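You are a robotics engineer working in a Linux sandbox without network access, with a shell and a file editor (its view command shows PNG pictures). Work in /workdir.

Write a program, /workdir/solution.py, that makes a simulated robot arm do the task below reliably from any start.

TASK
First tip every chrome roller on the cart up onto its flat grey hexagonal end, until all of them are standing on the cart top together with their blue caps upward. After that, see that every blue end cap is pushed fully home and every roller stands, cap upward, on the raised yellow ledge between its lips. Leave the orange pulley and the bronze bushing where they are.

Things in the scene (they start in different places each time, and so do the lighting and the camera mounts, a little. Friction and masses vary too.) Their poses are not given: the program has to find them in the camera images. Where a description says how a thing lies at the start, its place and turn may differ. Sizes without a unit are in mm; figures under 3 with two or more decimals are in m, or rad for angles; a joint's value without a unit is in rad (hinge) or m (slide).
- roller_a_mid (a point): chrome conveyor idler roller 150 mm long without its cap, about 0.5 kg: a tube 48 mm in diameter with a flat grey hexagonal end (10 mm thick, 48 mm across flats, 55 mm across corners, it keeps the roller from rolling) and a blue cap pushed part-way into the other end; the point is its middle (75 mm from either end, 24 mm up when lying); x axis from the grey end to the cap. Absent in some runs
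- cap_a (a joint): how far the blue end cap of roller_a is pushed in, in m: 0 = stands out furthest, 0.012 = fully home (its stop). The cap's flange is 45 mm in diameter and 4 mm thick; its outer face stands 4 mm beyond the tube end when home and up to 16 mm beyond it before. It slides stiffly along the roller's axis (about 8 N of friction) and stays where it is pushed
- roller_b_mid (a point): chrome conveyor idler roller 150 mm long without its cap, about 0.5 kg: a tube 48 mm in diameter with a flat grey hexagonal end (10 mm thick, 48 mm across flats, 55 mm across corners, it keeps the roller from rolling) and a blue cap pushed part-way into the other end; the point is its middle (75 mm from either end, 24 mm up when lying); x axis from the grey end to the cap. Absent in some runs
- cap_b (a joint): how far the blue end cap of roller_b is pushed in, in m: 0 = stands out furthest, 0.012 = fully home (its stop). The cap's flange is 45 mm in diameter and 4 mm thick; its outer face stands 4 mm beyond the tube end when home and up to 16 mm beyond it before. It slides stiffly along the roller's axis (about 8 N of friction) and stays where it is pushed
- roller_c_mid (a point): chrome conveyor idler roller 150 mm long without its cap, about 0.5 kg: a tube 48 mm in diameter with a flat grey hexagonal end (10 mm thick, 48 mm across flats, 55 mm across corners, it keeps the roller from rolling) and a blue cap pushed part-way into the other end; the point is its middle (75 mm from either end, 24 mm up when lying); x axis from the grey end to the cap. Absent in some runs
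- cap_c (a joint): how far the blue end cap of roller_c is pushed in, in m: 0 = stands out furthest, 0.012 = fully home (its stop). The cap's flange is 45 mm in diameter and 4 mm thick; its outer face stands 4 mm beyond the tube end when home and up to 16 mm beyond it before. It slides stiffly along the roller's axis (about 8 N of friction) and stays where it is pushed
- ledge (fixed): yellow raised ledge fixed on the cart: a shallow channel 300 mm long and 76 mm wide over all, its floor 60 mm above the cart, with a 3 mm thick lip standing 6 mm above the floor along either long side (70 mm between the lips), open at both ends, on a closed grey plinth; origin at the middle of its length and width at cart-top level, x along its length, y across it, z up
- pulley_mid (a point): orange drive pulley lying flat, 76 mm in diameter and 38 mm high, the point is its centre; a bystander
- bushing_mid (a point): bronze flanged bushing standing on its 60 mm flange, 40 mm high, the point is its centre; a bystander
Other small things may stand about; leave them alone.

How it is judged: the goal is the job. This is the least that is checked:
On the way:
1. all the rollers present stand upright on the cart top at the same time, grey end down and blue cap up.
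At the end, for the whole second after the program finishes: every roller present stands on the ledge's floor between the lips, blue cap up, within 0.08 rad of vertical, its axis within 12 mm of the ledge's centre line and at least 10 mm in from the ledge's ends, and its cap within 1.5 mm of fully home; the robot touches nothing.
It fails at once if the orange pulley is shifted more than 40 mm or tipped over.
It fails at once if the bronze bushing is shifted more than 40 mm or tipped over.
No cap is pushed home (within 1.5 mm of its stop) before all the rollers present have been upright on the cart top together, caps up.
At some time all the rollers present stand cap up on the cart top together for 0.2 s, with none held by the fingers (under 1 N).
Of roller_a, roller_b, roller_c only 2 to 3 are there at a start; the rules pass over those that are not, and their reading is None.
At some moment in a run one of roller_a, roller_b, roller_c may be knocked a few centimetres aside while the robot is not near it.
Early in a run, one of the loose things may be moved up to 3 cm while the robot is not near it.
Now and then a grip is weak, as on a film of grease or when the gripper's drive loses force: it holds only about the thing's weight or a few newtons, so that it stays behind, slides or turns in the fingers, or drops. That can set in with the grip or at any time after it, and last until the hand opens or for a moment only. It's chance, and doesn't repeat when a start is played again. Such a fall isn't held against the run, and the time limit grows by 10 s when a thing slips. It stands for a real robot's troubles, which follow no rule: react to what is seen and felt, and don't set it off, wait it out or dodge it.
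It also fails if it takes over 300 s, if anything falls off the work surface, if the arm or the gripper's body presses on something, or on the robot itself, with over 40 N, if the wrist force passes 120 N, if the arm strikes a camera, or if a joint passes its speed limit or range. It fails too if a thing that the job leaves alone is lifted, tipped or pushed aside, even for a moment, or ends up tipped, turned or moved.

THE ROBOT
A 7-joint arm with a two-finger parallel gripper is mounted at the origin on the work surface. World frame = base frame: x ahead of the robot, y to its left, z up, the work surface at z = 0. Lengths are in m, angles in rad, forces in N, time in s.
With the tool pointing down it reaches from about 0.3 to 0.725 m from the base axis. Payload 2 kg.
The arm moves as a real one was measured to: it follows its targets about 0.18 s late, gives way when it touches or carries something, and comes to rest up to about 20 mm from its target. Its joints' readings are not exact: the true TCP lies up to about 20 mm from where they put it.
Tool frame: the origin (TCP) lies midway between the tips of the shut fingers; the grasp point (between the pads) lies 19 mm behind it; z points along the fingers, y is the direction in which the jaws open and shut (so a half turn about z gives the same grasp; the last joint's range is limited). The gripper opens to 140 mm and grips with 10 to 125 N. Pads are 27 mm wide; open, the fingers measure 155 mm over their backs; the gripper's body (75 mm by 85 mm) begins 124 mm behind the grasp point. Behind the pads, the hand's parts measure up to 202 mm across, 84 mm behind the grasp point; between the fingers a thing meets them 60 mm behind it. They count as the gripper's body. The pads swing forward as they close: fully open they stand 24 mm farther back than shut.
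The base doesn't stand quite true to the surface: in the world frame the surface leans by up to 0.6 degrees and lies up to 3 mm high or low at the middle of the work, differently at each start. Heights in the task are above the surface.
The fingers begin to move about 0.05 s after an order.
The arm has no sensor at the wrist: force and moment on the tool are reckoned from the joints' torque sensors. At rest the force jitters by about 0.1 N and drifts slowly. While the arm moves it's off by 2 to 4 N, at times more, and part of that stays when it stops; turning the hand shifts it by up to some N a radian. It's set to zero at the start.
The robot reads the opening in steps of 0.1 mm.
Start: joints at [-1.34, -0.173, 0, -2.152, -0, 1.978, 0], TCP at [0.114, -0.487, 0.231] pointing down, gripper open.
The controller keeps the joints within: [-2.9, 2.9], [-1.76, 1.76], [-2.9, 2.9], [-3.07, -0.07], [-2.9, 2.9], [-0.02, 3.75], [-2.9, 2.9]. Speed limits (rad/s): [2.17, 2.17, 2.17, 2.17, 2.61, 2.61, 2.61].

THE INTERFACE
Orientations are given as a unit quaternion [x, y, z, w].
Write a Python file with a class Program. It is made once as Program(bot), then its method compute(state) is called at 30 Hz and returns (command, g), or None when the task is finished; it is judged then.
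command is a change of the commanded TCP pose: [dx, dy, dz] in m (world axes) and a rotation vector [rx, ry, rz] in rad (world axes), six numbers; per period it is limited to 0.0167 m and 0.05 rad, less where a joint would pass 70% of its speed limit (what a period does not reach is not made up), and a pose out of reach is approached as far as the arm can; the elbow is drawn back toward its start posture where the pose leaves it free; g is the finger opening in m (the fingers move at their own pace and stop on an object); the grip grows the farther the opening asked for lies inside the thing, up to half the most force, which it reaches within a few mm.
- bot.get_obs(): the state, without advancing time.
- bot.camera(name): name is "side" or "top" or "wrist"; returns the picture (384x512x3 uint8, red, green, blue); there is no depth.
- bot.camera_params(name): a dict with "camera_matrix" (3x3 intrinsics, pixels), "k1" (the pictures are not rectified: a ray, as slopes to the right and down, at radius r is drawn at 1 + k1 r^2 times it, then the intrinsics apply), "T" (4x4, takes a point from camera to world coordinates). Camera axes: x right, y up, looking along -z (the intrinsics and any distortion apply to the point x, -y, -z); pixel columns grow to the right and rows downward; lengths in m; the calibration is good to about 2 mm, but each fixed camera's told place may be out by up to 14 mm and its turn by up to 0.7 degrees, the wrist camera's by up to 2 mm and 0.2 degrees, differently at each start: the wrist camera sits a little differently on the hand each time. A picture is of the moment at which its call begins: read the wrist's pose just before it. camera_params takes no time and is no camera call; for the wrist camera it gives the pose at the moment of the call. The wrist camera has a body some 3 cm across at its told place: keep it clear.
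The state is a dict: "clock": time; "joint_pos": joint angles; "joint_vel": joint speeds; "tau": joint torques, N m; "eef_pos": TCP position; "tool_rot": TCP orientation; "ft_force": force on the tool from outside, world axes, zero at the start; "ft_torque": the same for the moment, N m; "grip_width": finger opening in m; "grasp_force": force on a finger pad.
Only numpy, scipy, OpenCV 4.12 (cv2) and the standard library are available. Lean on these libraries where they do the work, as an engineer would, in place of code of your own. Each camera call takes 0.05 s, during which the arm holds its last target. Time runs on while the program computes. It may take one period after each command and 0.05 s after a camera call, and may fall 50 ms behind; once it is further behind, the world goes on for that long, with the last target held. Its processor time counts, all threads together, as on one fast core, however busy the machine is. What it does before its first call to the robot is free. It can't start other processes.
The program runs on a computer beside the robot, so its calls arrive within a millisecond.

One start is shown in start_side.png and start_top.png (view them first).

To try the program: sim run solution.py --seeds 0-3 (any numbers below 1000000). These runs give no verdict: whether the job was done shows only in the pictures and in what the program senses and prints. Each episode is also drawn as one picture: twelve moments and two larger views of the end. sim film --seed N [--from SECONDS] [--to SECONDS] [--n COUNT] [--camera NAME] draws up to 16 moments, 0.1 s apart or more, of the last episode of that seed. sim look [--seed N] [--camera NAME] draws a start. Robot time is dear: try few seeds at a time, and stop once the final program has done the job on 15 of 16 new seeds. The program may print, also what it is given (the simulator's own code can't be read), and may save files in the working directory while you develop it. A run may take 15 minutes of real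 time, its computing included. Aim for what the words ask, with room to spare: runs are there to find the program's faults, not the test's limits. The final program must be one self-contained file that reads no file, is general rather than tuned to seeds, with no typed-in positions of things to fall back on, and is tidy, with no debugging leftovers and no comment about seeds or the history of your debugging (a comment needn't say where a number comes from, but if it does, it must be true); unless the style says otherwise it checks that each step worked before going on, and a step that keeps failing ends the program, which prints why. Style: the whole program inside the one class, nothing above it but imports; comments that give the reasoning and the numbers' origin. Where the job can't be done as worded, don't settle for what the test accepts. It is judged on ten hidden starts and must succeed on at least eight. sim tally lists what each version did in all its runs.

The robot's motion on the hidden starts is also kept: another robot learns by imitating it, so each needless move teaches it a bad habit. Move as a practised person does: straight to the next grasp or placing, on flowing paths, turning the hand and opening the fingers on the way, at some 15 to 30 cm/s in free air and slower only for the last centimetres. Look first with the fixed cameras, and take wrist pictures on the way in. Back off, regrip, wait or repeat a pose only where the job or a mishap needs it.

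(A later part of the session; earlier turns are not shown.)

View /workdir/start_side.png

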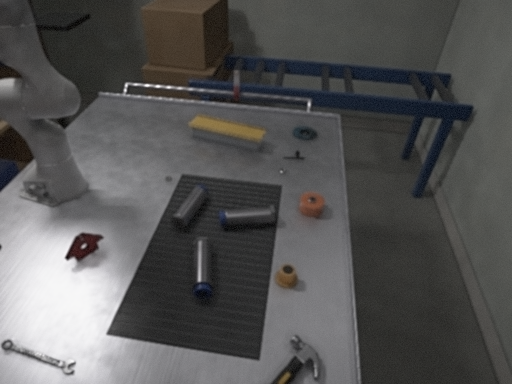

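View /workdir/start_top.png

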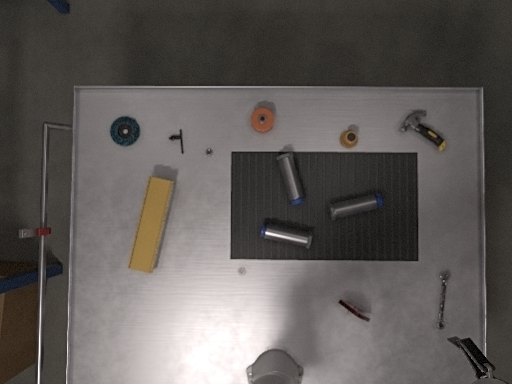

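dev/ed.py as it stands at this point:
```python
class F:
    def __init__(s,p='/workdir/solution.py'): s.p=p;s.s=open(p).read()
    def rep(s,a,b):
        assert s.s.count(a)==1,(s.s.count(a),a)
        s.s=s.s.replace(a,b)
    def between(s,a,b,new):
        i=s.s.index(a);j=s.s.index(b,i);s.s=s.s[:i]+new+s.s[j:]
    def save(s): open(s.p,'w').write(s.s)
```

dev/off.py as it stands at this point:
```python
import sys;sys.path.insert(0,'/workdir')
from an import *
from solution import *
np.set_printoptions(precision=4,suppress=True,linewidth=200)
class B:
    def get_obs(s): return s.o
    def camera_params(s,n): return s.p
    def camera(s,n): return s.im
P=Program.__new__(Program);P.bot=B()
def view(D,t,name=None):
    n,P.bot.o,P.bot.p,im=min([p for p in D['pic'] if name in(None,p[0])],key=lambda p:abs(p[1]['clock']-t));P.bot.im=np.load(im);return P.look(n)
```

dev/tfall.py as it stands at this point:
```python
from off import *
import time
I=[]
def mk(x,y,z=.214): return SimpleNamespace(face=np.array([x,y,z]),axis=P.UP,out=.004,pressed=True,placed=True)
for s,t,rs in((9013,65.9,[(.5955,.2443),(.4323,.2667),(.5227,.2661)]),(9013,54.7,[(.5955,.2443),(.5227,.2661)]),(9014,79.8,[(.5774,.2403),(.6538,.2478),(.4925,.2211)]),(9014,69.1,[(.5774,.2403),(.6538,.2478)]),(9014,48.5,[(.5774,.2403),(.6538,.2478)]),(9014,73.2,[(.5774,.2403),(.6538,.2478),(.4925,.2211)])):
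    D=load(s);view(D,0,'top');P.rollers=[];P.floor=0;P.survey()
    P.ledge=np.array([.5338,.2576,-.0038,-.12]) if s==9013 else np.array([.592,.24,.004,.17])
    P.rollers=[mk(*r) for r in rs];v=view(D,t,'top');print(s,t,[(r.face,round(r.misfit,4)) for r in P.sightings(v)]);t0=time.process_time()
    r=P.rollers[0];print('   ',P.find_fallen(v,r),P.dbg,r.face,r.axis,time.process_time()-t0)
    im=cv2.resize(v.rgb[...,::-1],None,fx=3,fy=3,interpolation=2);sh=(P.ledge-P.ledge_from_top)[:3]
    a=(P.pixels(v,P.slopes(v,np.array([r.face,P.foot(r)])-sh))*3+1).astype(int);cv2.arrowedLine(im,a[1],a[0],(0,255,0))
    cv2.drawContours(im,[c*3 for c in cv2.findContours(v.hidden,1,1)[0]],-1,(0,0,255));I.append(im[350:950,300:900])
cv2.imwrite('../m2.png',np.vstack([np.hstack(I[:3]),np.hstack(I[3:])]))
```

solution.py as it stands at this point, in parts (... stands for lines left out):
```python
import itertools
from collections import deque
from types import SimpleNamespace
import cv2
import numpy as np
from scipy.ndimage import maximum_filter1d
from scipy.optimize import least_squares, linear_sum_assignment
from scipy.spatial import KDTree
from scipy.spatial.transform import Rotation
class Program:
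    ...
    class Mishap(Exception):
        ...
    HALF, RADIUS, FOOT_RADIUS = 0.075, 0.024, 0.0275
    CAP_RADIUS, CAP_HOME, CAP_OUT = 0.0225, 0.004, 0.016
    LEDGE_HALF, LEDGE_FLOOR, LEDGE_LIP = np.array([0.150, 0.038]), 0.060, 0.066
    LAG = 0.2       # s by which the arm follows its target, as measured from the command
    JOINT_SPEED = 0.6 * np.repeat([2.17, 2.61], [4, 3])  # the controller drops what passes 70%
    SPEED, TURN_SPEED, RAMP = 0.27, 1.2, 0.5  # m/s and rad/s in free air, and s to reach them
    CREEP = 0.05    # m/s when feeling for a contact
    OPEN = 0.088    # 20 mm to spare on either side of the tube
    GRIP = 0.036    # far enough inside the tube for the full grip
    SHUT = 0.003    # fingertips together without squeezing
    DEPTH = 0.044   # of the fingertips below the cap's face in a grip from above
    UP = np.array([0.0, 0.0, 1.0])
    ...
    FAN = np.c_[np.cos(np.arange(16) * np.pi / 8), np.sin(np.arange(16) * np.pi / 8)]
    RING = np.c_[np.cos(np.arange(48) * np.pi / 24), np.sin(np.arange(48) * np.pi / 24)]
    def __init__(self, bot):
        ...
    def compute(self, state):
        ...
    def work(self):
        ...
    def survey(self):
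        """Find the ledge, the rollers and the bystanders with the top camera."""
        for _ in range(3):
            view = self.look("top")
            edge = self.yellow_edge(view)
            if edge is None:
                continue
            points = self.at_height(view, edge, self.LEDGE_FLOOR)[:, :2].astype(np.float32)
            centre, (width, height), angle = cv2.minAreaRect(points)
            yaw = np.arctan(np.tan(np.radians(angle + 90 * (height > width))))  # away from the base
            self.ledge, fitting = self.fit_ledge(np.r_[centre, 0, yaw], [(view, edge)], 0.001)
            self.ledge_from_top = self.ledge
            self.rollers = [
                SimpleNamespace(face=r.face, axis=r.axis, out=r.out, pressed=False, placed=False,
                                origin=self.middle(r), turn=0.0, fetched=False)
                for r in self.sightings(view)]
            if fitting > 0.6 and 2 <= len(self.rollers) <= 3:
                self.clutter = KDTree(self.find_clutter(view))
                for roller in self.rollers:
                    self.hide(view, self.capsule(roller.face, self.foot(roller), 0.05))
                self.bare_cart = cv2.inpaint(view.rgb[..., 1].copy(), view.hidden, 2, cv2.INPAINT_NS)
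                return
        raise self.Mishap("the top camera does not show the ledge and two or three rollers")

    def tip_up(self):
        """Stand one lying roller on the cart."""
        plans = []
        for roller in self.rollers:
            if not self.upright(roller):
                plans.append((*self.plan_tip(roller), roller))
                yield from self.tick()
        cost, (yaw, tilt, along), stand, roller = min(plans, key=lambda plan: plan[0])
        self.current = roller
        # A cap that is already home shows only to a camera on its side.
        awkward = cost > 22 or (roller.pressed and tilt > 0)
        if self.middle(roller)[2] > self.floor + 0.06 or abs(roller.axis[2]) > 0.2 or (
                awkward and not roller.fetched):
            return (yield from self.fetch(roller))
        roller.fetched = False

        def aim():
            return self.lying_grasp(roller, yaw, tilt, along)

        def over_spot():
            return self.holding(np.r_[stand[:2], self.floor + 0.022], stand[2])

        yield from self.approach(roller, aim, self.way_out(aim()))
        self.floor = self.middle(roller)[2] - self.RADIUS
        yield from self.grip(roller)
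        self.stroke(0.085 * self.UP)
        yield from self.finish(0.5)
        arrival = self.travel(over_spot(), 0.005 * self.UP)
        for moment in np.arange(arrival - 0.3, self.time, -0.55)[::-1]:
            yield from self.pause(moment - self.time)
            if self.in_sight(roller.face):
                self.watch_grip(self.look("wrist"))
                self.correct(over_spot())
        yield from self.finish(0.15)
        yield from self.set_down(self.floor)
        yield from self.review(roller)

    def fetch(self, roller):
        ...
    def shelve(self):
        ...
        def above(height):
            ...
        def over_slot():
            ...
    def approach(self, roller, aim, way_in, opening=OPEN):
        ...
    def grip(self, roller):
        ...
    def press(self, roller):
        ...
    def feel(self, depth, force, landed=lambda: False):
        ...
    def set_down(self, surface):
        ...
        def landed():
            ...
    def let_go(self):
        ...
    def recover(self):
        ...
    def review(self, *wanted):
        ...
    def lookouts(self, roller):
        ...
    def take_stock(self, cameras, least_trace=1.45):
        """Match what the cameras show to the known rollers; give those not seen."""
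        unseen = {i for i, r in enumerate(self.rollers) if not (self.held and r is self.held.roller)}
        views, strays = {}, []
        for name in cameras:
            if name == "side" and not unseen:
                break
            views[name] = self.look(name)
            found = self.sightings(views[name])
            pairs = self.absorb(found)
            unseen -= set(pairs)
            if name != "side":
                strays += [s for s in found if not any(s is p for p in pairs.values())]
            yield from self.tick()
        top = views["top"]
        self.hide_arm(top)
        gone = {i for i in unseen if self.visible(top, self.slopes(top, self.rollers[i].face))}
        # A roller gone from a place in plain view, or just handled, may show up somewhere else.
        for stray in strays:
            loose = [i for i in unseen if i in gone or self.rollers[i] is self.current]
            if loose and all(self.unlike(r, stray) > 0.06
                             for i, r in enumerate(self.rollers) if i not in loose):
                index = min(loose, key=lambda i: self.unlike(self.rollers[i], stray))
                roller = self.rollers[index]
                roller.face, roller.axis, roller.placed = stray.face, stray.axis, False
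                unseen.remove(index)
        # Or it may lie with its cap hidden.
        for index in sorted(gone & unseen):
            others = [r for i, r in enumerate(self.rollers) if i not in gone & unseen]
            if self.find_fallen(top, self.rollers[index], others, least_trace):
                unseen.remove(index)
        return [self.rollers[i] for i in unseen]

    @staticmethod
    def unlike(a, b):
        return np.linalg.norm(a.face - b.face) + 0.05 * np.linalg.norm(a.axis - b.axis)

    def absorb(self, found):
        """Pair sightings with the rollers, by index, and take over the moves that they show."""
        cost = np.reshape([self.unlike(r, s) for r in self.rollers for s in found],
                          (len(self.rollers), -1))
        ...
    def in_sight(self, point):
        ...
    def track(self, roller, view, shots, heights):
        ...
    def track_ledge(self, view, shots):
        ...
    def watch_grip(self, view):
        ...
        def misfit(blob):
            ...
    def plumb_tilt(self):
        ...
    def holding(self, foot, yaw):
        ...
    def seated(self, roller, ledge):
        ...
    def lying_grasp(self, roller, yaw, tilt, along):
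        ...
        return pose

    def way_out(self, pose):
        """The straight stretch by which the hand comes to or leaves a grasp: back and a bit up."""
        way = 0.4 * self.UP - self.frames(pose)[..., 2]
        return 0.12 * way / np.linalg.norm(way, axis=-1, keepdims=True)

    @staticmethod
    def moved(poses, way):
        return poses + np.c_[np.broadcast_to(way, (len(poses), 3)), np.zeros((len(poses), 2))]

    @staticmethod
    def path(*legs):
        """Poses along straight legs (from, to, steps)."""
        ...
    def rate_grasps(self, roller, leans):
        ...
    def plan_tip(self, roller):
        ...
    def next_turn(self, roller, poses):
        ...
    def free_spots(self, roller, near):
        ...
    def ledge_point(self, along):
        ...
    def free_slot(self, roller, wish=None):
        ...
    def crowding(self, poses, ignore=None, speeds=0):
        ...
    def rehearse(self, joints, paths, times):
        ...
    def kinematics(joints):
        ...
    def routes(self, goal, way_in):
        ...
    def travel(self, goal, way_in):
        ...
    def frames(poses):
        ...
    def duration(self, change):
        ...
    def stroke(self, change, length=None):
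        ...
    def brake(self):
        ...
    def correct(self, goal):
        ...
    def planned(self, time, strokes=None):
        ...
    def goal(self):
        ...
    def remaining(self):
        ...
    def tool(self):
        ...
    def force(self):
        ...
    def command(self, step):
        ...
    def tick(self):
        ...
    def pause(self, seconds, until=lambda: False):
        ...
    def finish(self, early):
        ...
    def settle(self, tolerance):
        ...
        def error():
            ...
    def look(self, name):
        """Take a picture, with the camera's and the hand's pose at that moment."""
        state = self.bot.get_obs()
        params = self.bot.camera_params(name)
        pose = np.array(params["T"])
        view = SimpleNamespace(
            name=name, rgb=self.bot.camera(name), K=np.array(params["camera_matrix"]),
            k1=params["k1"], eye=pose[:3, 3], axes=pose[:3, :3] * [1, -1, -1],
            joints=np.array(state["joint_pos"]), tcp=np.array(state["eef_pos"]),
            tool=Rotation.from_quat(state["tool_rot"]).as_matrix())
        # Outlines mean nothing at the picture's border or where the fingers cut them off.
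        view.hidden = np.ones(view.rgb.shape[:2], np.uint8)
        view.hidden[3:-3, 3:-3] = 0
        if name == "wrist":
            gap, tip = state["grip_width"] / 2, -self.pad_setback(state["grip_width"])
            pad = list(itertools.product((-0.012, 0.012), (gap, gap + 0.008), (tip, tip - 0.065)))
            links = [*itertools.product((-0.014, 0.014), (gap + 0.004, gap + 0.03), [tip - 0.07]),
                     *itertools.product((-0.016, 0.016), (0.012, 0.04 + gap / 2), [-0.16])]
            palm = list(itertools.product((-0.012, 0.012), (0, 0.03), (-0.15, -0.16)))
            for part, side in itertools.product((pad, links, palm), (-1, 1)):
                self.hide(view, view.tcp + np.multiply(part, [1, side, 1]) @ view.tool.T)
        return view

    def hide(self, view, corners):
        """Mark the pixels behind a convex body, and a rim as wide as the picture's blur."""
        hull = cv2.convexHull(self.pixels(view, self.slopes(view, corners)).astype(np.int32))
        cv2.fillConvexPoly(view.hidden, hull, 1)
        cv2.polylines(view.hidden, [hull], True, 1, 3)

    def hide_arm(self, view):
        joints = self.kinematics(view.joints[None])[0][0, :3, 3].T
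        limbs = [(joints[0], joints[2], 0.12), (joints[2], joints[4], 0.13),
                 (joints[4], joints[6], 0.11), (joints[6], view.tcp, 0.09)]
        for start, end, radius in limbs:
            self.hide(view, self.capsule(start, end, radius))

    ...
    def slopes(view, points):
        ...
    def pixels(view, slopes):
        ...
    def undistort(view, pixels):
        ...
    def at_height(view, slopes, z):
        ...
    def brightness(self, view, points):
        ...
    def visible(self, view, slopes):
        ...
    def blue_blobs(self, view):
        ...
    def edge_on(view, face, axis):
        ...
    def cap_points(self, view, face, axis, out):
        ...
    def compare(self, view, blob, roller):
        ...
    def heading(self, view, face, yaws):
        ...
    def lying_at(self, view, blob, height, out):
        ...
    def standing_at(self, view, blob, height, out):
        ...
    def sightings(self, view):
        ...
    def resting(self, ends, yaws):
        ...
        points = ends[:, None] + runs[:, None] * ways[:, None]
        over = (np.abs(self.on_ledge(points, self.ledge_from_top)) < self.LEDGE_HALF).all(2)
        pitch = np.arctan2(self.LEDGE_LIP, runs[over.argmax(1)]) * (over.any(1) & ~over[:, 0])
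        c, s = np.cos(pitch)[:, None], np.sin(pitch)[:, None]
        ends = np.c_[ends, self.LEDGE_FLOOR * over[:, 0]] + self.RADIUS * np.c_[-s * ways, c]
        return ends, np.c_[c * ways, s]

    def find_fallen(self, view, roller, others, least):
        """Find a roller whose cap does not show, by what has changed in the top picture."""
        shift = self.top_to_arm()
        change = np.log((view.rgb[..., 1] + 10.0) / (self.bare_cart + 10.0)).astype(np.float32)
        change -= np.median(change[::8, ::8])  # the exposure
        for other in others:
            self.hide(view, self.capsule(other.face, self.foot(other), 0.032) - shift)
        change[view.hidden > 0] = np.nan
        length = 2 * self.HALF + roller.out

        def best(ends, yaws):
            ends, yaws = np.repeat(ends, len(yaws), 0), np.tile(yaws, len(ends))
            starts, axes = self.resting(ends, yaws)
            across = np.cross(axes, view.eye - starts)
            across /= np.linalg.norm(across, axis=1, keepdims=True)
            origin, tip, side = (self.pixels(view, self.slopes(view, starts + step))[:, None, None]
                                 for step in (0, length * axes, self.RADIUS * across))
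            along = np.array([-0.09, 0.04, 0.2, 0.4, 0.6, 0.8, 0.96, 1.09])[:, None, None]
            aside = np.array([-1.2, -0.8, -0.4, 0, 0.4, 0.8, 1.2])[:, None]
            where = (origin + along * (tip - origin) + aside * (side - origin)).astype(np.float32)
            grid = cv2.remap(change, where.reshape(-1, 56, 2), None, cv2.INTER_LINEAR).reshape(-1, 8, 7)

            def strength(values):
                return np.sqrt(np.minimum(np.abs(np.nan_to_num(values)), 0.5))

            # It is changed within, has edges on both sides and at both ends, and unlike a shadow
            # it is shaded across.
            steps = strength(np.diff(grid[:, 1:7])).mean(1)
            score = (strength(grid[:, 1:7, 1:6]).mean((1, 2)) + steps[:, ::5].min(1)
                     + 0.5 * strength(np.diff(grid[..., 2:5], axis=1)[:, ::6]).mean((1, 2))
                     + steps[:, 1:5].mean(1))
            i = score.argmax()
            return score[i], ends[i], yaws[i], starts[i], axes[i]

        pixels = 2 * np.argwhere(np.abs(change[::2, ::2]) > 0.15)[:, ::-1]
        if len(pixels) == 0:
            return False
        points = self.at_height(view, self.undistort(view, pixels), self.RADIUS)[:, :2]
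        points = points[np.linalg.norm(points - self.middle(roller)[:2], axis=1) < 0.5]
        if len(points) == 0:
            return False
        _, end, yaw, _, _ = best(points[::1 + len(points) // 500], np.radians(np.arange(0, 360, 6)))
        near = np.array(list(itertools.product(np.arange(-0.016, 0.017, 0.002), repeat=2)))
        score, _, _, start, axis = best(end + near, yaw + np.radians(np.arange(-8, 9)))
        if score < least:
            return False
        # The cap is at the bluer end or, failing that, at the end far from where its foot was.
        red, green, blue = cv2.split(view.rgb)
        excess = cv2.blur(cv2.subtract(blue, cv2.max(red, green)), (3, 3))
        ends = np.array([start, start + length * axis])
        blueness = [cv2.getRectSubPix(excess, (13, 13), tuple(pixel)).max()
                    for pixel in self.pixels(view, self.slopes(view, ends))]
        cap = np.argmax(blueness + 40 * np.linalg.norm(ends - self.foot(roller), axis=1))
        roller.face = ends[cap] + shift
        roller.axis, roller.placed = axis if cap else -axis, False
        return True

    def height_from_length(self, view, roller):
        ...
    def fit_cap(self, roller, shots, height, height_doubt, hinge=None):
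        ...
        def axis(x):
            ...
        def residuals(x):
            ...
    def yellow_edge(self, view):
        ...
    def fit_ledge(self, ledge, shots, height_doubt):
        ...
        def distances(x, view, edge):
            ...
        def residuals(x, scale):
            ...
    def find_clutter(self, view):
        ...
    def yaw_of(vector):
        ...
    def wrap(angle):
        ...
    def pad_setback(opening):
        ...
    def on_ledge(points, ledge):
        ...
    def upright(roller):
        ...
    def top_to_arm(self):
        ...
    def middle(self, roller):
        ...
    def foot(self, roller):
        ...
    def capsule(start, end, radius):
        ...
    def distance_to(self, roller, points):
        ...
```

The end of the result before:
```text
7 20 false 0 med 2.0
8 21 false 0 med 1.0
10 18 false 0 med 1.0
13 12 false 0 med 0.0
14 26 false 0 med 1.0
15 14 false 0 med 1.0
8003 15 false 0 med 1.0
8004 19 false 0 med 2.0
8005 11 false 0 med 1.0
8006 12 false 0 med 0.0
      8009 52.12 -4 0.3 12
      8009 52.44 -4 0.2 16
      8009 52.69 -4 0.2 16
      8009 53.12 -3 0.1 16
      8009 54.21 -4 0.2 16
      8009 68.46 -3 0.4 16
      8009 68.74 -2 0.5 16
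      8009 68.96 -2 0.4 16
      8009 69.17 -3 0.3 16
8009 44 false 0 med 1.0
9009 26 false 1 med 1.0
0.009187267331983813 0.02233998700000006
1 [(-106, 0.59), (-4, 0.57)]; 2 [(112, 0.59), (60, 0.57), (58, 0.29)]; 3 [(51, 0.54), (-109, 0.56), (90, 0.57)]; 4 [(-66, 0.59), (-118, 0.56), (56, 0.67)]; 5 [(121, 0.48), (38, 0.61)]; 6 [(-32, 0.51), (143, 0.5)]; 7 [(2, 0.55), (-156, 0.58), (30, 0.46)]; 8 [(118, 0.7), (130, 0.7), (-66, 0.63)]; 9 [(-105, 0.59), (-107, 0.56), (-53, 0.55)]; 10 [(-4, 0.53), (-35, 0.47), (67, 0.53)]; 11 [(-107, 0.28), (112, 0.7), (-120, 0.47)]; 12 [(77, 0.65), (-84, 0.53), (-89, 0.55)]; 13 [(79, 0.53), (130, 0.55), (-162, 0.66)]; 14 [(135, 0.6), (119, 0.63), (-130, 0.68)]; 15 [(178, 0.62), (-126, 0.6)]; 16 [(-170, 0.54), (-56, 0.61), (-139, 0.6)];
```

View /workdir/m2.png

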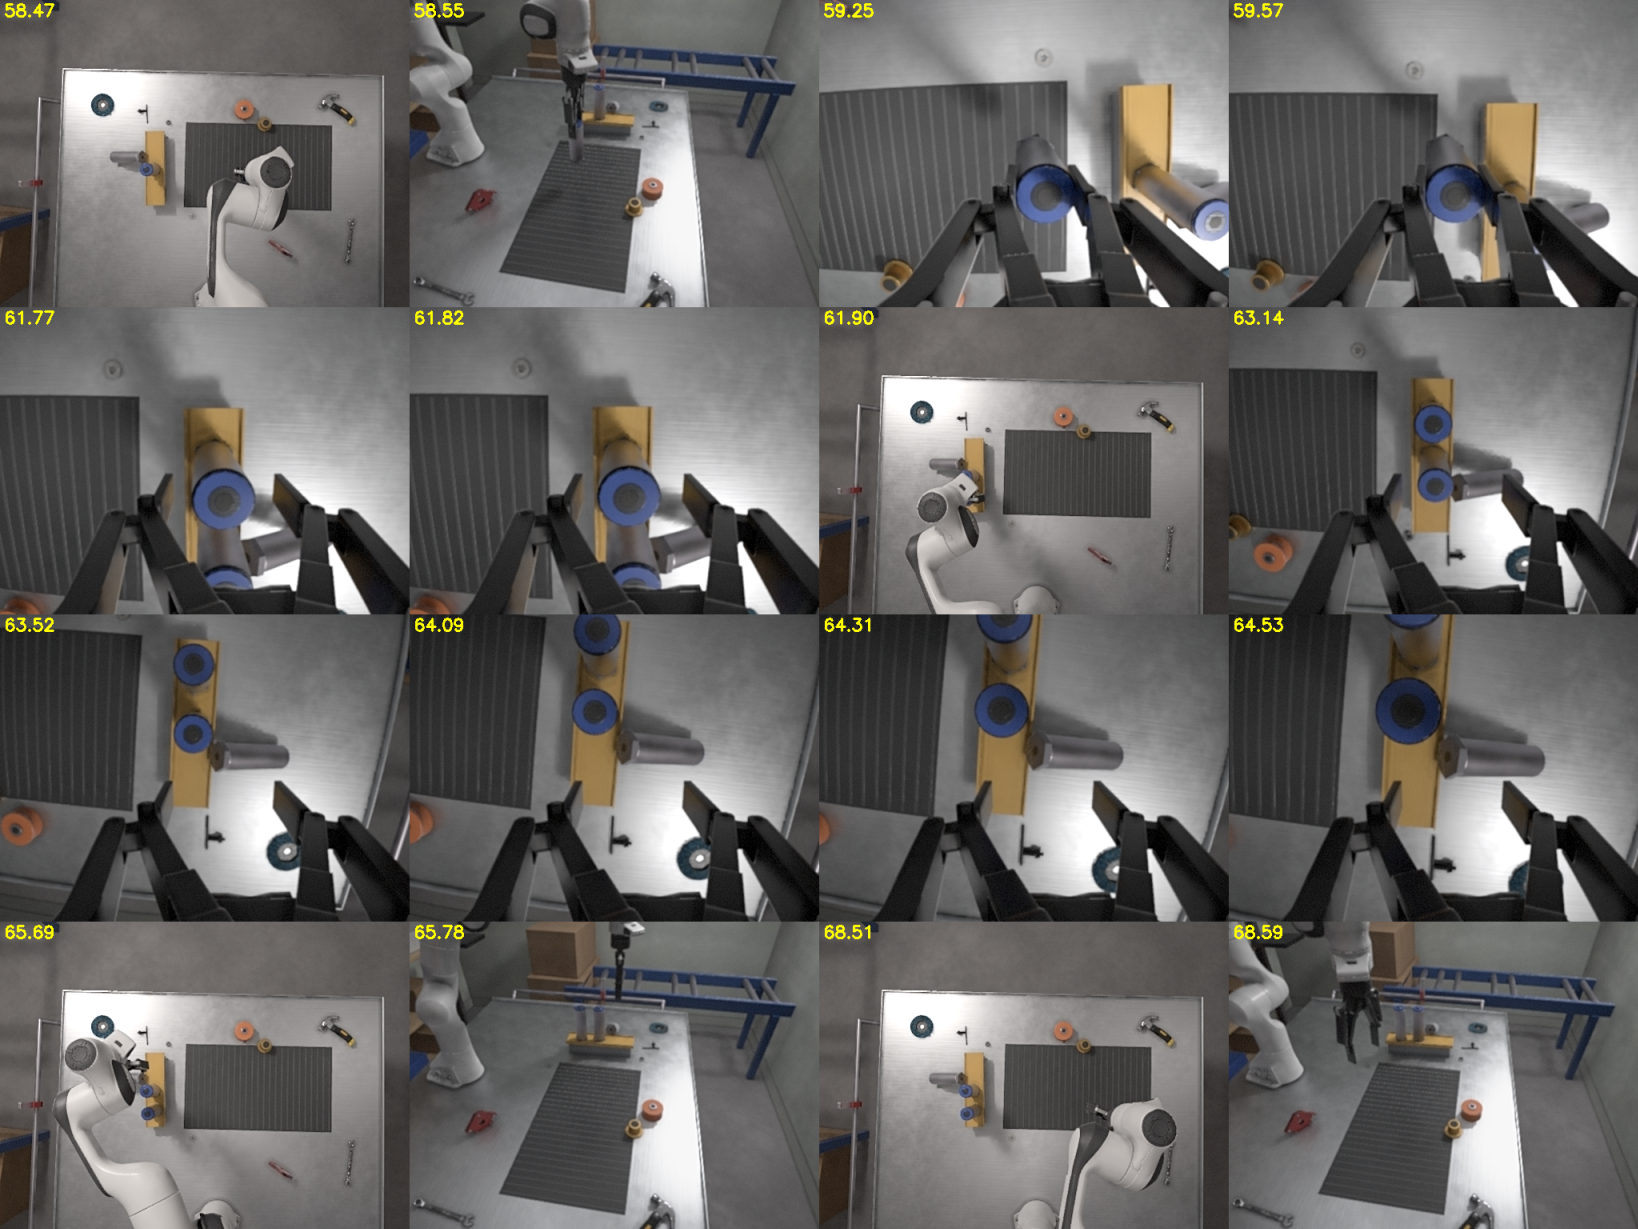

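```bash
cd /workdir/dev && python3 - <<'E'
from ed import F
f=F()
f.rep("""                     + steps[:, 1:5].mean(1))
            i = score.argmax()""","""                     + steps[:, 1:5].mean(1))
            i = np.argmax(score * (axes[:, 2] < 0.65))  # any steeper, it would slide or tip over""")
f.save()
E
cat > tfall.py <<'E'
from off import *
I=[]
for s,t in ((8003,58.47),(8003,61.9),(8003,68.5),(9013,65.9),(9014,79.8),(8009,49)):
    D=load(s);view(D,0,'top');P.rollers=[];P.floor=0;P.survey()
    for r in P.rollers:r.pressed=True
    v=view(D,t,'top');oth=[x for x in P.sightings(v) if x.axis[2]>.9];P.hide_arm(v)
    r=SimpleNamespace(face=P.ledge_point(.05)+.154*P.UP,axis=P.UP,out=.004)
    ok=[P.find_fallen(v,SimpleNamespace(**vars(r)),oth,l) for l in (1.15,1.25,1.35,1.45,1.55,1.65)];P.find_fallen(v,r,oth,0);print(s,P.bot.o['clock'],ok,r.face,r.axis)
    a,b=P.pixels(v,P.slopes(v,np.array([r.face,P.foot(r)])));c=(a+b)/2
    im=cv2.resize(cv2.getRectSubPix(v.rgb,(100,100),tuple(c))[...,::-1],None,fx=5,fy=5,interpolation=cv2.INTER_CUBIC)
    q=lambda p:tuple(((p-c+50)*5).astype(int));cv2.line(im,q(a),q(b),(0,255,0));cv2.circle(im,q(a),5,(255,0,0),2);I.append(im)
cv2.imwrite('../m2.png',np.vstack([np.hstack(I[:3]),np.hstack(I[3:])]))
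E
python3 tfall.py
```

View /workdir/m2.png

```text
8003 58.4667 [True, True, True, True, False, False] [0.5458 0.4258 0.0214] [-0.2903  0.8431 -0.4527]
8003 61.9 [True, True, True, False, False, False] [0.5655 0.448  0.0218] [-0.0635  0.9079 -0.4143]
8003 68.5083 [True, True, True, True, False, False] [0.5393 0.4256 0.0214] [-0.2755  0.848  -0.4527]
9013 65.85 [True, True, True, True, True, True] [0.5706 0.45   0.0217] [ 0.0158  0.9044 -0.4264]
9014 79.7667 [True, True, True, True, True, True] [0.4571 0.461  0.024 ] [-0.3584  0.9336 -0.    ]
8009 50.4083 [True, True, True, True, False, False] [ 0.3798 -0.1945  0.024 ] [-0.9994 -0.0349 -0.    ]
```

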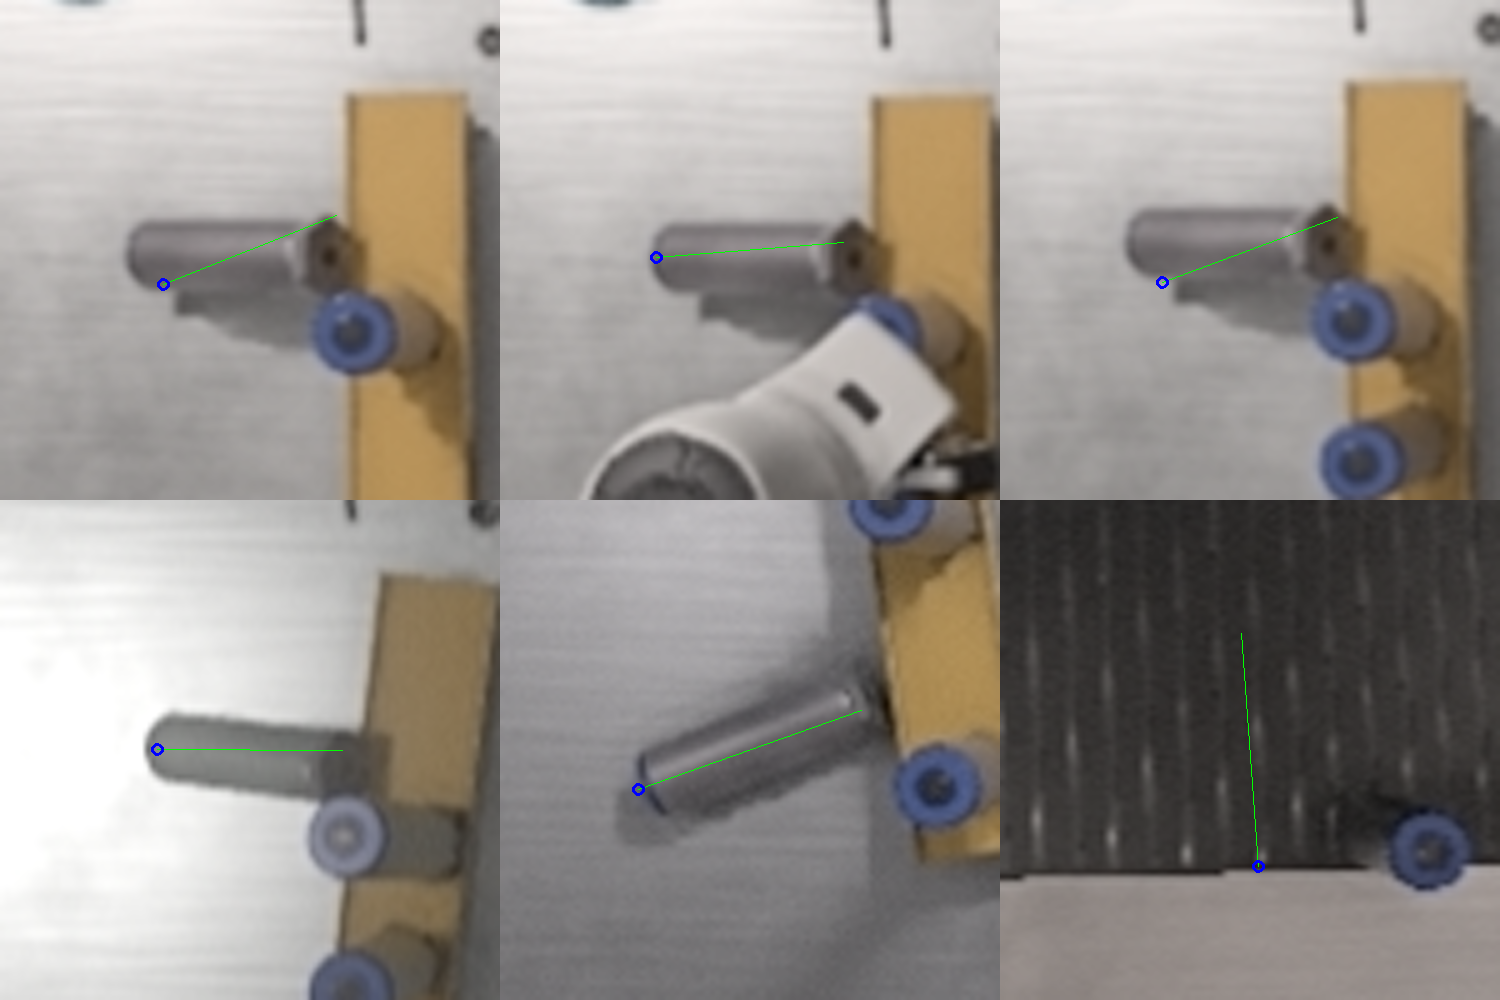

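```bash
cd /workdir/dev && python3 - <<'E'
from ed import F
f=F()
f.between("            across = np.cross(axes, view.eye - starts)","            i = np.argmax(score *","""            rays = (view.eye - starts) / np.linalg.norm(view.eye - starts, axis=1, keepdims=True)
            across = np.cross(axes, rays)
            sine = np.linalg.norm(across, axis=1, keepdims=True)
            bulge = self.RADIUS * np.sqrt(np.abs(1 - sine ** 2)) / sine  # of the ends, seen aslant
            origin, tip, side = (
                self.pixels(view, self.slopes(view, starts - bulge * axes + step))[:, None, None]
                for step in (0, (length + 2 * bulge) * axes, self.RADIUS * across / sine))
            along = np.array([-0.06, 0.05, 0.18, 0.34, 0.5, 0.66, 0.82, 0.95, 1.06])[:, None, None]
            aside = np.array([-1.2, -0.8, -0.4, 0, 0.4, 0.8, 1.2])[:, None]
            where = (origin + along * (tip - origin) + aside * (side - origin)).astype(np.float32)
            grid = cv2.remap(change, where.reshape(-1, 63, 2), None, cv2.INTER_LINEAR)
            grid = grid.reshape(-1, 9, 7)

            def strength(values, axis):
                return np.sqrt(np.abs(np.clip(np.nan_to_num(values), -0.5, 0.5).mean(axis)))

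            # It is changed within, has edges on both sides and at both ends, and unlike a shadow
            # it is shaded across, alike all along its length.
            steps = strength(np.diff(grid[:, 2:7]), 1)
            score = (strength(grid[:, 1:8, 1:6], ()).mean((1, 2)) + steps[:, ::5].min(1)
                     + 0.5 * strength(np.diff(grid[..., 2:5], axis=1)[:, ::7], 2).mean(1)
                     + steps[:, 1:5].mean(1))
""")
f.save()
E
cat > tfall.py <<'E'
from off import *
I=[]
for s,t in ((8003,58.47),(8003,61.9),(8003,68.5),(9013,65.9),(9014,79.8),(8009,49),(8009,46),(8009,56),(13,58),(13,62),(9009,48),(8003,65.7),(7,40),(8,40),(10,40)):
    D=load(s);view(D,0,'top');P.rollers=[];P.floor=0;P.survey()
    for r in P.rollers:r.pressed=True
    P.rollers[0].pressed=False
    v=view(D,t,'top');oth=[x for x in P.sightings(v) if x.axis[2]>.9];P.hide_arm(v)
    r=SimpleNamespace(face=P.ledge_point(.05)+.154*P.UP,axis=P.UP,out=.004)
    ok=max([0]+[l for l in np.arange(.8,2,.05) if P.find_fallen(v,SimpleNamespace(**vars(r)),oth,l)]);P.find_fallen(v,r,oth,0);print(s,P.bot.o['clock'],round(ok,2),r.face,r.axis)
    a,b=P.pixels(v,P.slopes(v,np.array([r.face,P.foot(r)])));c=(a+b)/2
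    im=cv2.resize(cv2.getRectSubPix(v.rgb,(100,100),tuple(c))[...,::-1],None,fx=3.5,fy=3.5,interpolation=cv2.INTER_CUBIC)
    q=lambda p:tuple(((p-c+50)*3.5).astype(int));cv2.line(im,q(a),q(b),(0,255,0));cv2.circle(im,q(a),5,(255,0,0),2);cv2.putText(im,'%d %.2f'%(s,ok),(5,20),0,.6,(0,0,255),2);I.append(im)
cv2.imwrite('../m2.png',np.vstack([np.hstack(I[i:i+5]) for i in range(0,15,5)]))
E
python3 tfall.py
```

View /workdir/m2.png

```text
8003 58.4667 1.5 [0.569  0.4338 0.0214] [-0.0156  0.8915 -0.4527]
8003 61.9 1.35 [0.5645 0.4385 0.0216] [-0.1405  0.8873 -0.4392]
8003 68.5083 1.45 [0.5688 0.4355 0.0216] [-0.0314  0.8978 -0.4392]
9013 65.85 1.65 [0.5709 0.4376 0.0212] [ 0.0463  0.8831 -0.4669]
9014 79.7667 1.8 [0.4452 0.4485 0.024 ] [-0.4067  0.9135 -0.    ]
8009 50.4083 1.35 [ 0.4245 -0.1799  0.024 ] [-1. -0. -0.]
8009 46.9167 1.95 [0.349  0.4421 0.024 ] [-0.866  0.5   -0.   ]
8009 57.425 1.9 [0.477  0.3816 0.024 ] [ 0.8746 -0.4848 -0.    ]
13 57.5583 1.95 [0.6403 0.4957 0.024 ] [0.0523 0.9986 0.    ]
13 57.5583 1.95 [0.6403 0.4957 0.024 ] [0.0523 0.9986 0.    ]
9009 45.2167 1.55 [ 0.3955 -0.3053  0.024 ] [-0. -1.  0.]
8003 65.6917 1.05 [0.7005 0.1382 0.024 ] [0.9994 0.0349 0.    ]
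7 43.0417 1.1 [0.4688 0.368  0.084 ] [-0.9998  0.0175  0.    ]
8 43.1 1.55 [0.2163 0.8032 0.024 ] [-0.7547  0.6561 -0.    ]
10 39.0333 1.2 [ 0.7784 -0.172   0.024 ] [ 0.891 -0.454  0.   ]
```

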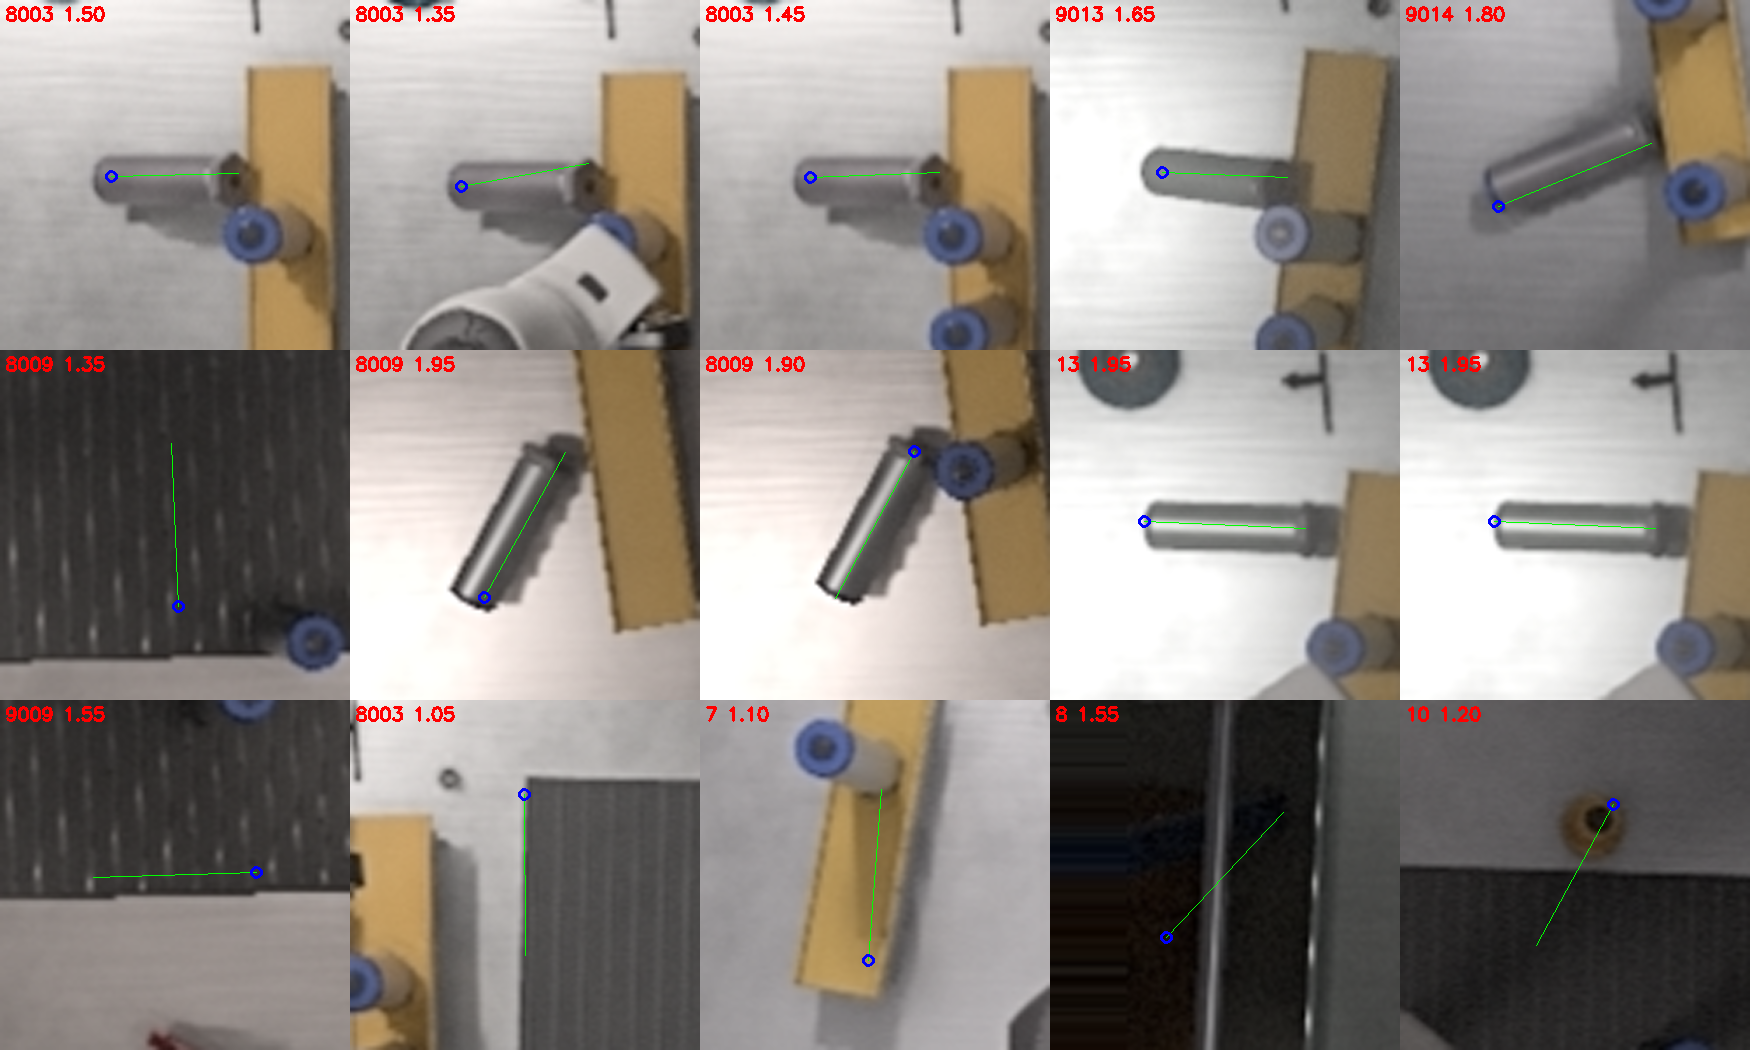

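```bash
cd /workdir/dev && python3 - <<'E'
from ed import F
f=F()
f.between("                for roller in self.rollers:\n                    self.hide(view, self.capsule(roller.face, self.foot(roller), 0.05))","                return\n        raise","""                self.bare_cart = self.backdrop(view, self.rollers, 0.05)
""")
f.between("        shift = self.top_to_arm()\n        change =","        length = 2 * self.HALF + roller.out","""        change = self.backdrop(view, others, 0.032) - self.bare_cart
""")
f.rep("roller.face = ends[cap] + shift","roller.face = ends[cap] + self.top_to_arm()")
f.rep("""    def find_fallen(self""",'''    def backdrop(self, view, rollers, radius):
        """Log brightness of a top picture, at the first one's exposure; NaN around the rollers."""
        view = SimpleNamespace(**{**vars(view), "hidden": view.hidden.copy()})
        for roller in rollers:
            self.hide(view, self.capsule(roller.face, self.foot(roller), radius) - self.top_to_arm())
        picture = np.log(view.rgb[..., 1] + np.float32(10), dtype=np.float32)
        picture[view.hidden > 0] = np.nan
        if self.bare_cart is not None:
            picture -= np.nanmedian((picture - self.bare_cart)[::8, ::8])
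        return picture

    def find_fallen(self''')
f.rep("""                unseen.remove(index)
        return [self.rollers[i] for i in unseen]""","""                unseen.remove(index)
        if not unseen:  # learn how the cart looks where it has been covered so far
            np.copyto(self.bare_cart, self.backdrop(top, self.rollers, 0.05),
                      where=np.isnan(self.bare_cart))
        return [self.rollers[i] for i in unseen]""")
f.rep("""        top = views["top"]
        self.hide_arm(top)
""","""        top = views["top"]
""")
f.rep("""                self.hide(view, view.tcp + np.multiply(part, [1, side, 1]) @ view.tool.T)
        return view
""","""                self.hide(view, view.tcp + np.multiply(part, [1, side, 1]) @ view.tool.T)
        elif name == "top":
            joints = self.kinematics(np.array([state["joint_pos"]]))[0][0, :3, 3].T[::2]
            for start, end, radius in zip(joints, [*joints[1:], view.tcp], (0.12, 0.13, 0.11, 0.09)):
                self.hide(view, self.capsule(start, end, radius))
        return view
""")
f.between("    def hide_arm(self","    @staticmethod\n    def slopes","")
f.rep("""            joints=np.array(state["joint_pos"]), tcp=np.array(state["eef_pos"]),
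            tool=Rotation""","""            tcp=np.array(state["eef_pos"]), tool=Rotation""")
f.rep("where the fingers cut them off","where the robot cuts them off")
f.between("            # It is changed within","            return score[i]","""            # It is changed within and has edges on both sides and at both ends. Unlike a shadow it
            # is shaded across, alike all along its length, and is brightest in the middle.
            steps = strength(np.diff(grid[:, 2:7]), 1)
            crown = grid[:, 2:7, 2:5].mean(2) - grid[:, 2:7, 1::4].max(2)
            score = (strength(grid[:, 1:8, 1:6], ()).mean((1, 2)) + steps[:, ::5].min(1)
                     + 0.5 * strength(np.diff(grid[..., 2:5], axis=1)[:, ::7], 2).mean(1)
                     + 0.7 * steps[:, 1:5].mean(1) + 0.6 * strength(np.maximum(crown, 0), 1))
            # Any steeper, it would not have stayed there; any farther, it is out of reach.
            score *= (axes[:, 2] < 0.65) & (np.hypot(*(starts + self.HALF * axes).T[:2]) < 0.8)
            i = score.argmax()
""")
f.save()
E
sed -i 's/;P.hide_arm(v)//; s/P.floor=0;P.survey()/P.floor=0;P.bare_cart=None;P.survey()/' tfall.py thd.py; python3 tfall.py; grep -n "joints\[" ../solution.py; python3 -c "
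from off import *
print(P.kinematics(np.array([[-1.34, -0.173, 0, -2.152, -0, 1.978, 0]]))[0][0,:3,3].T)"
```

View /workdir/m2.png

```text
8003 58.4667 1.45 [0.5642 0.438  0.0216] [-0.0157  0.8982 -0.4392]
8003 61.9 1.25 [0.5611 0.4386 0.0216] [-0.0939  0.8935 -0.4392]
8003 68.5083 1.45 [0.5642 0.438  0.0216] [-0.0157  0.8982 -0.4392]
9013 65.85 1.65 [0.5709 0.4383 0.0212] [ 0.0463  0.8831 -0.4669]
9014 79.7667 1.75 [0.4552 0.4525 0.024 ] [-0.4067  0.9135 -0.    ]
8009 50.4083 1.15 [0.398  0.1266 0.024 ] [-0.9563 -0.2924  0.    ]
8009 46.9167 1.95 [0.3469 0.4573 0.024 ] [-0.8572  0.515  -0.    ]
8009 57.425 1.95 [0.4761 0.3824 0.024 ] [ 0.8746 -0.4848 -0.    ]
13 57.5583 1.95 [0.6367 0.4756 0.024 ] [0.0523 0.9986 0.    ]
13 57.5583 1.95 [0.6367 0.4756 0.024 ] [0.0523 0.9986 0.    ]
9009 45.2167 1.2 [0.3225 0.7379 0.024 ] [0.515  0.8572 0.    ]
8003 65.6917 0.85 [ 0.2224 -0.0785  0.024 ] [-0.7193 -0.6947  0.    ]
7 43.0417 1.0 [0.4688 0.368  0.084 ] [-0.9998  0.0175  0.    ]
8 43.1 1.4 [0.2132 0.7915 0.024 ] [-0.7431  0.6691  0.    ]
10 39.0333 1.2 [ 0.7203 -0.135   0.024 ] [ 0.766  -0.6428  0.    ]
604:            joints[i], self.path((grasps[i], lifted, 3), (lifted, stands, 12), (stands, after, 4)),
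935:            for start, end, radius in zip(joints, [*joints[1:], view.tcp], (0.12, 0.13, 0.11, 0.09)):
[[ 0.      0.      0.333 ]
 [ 0.      0.      0.333 ]
 [-0.0124  0.053   0.6443]
 [ 0.0061 -0.0262  0.6585]
 [ 0.0943 -0.4011  0.5818]
 [ 0.0943 -0.4011  0.5818]
 [ 0.1143 -0.4865  0.2307]]
```

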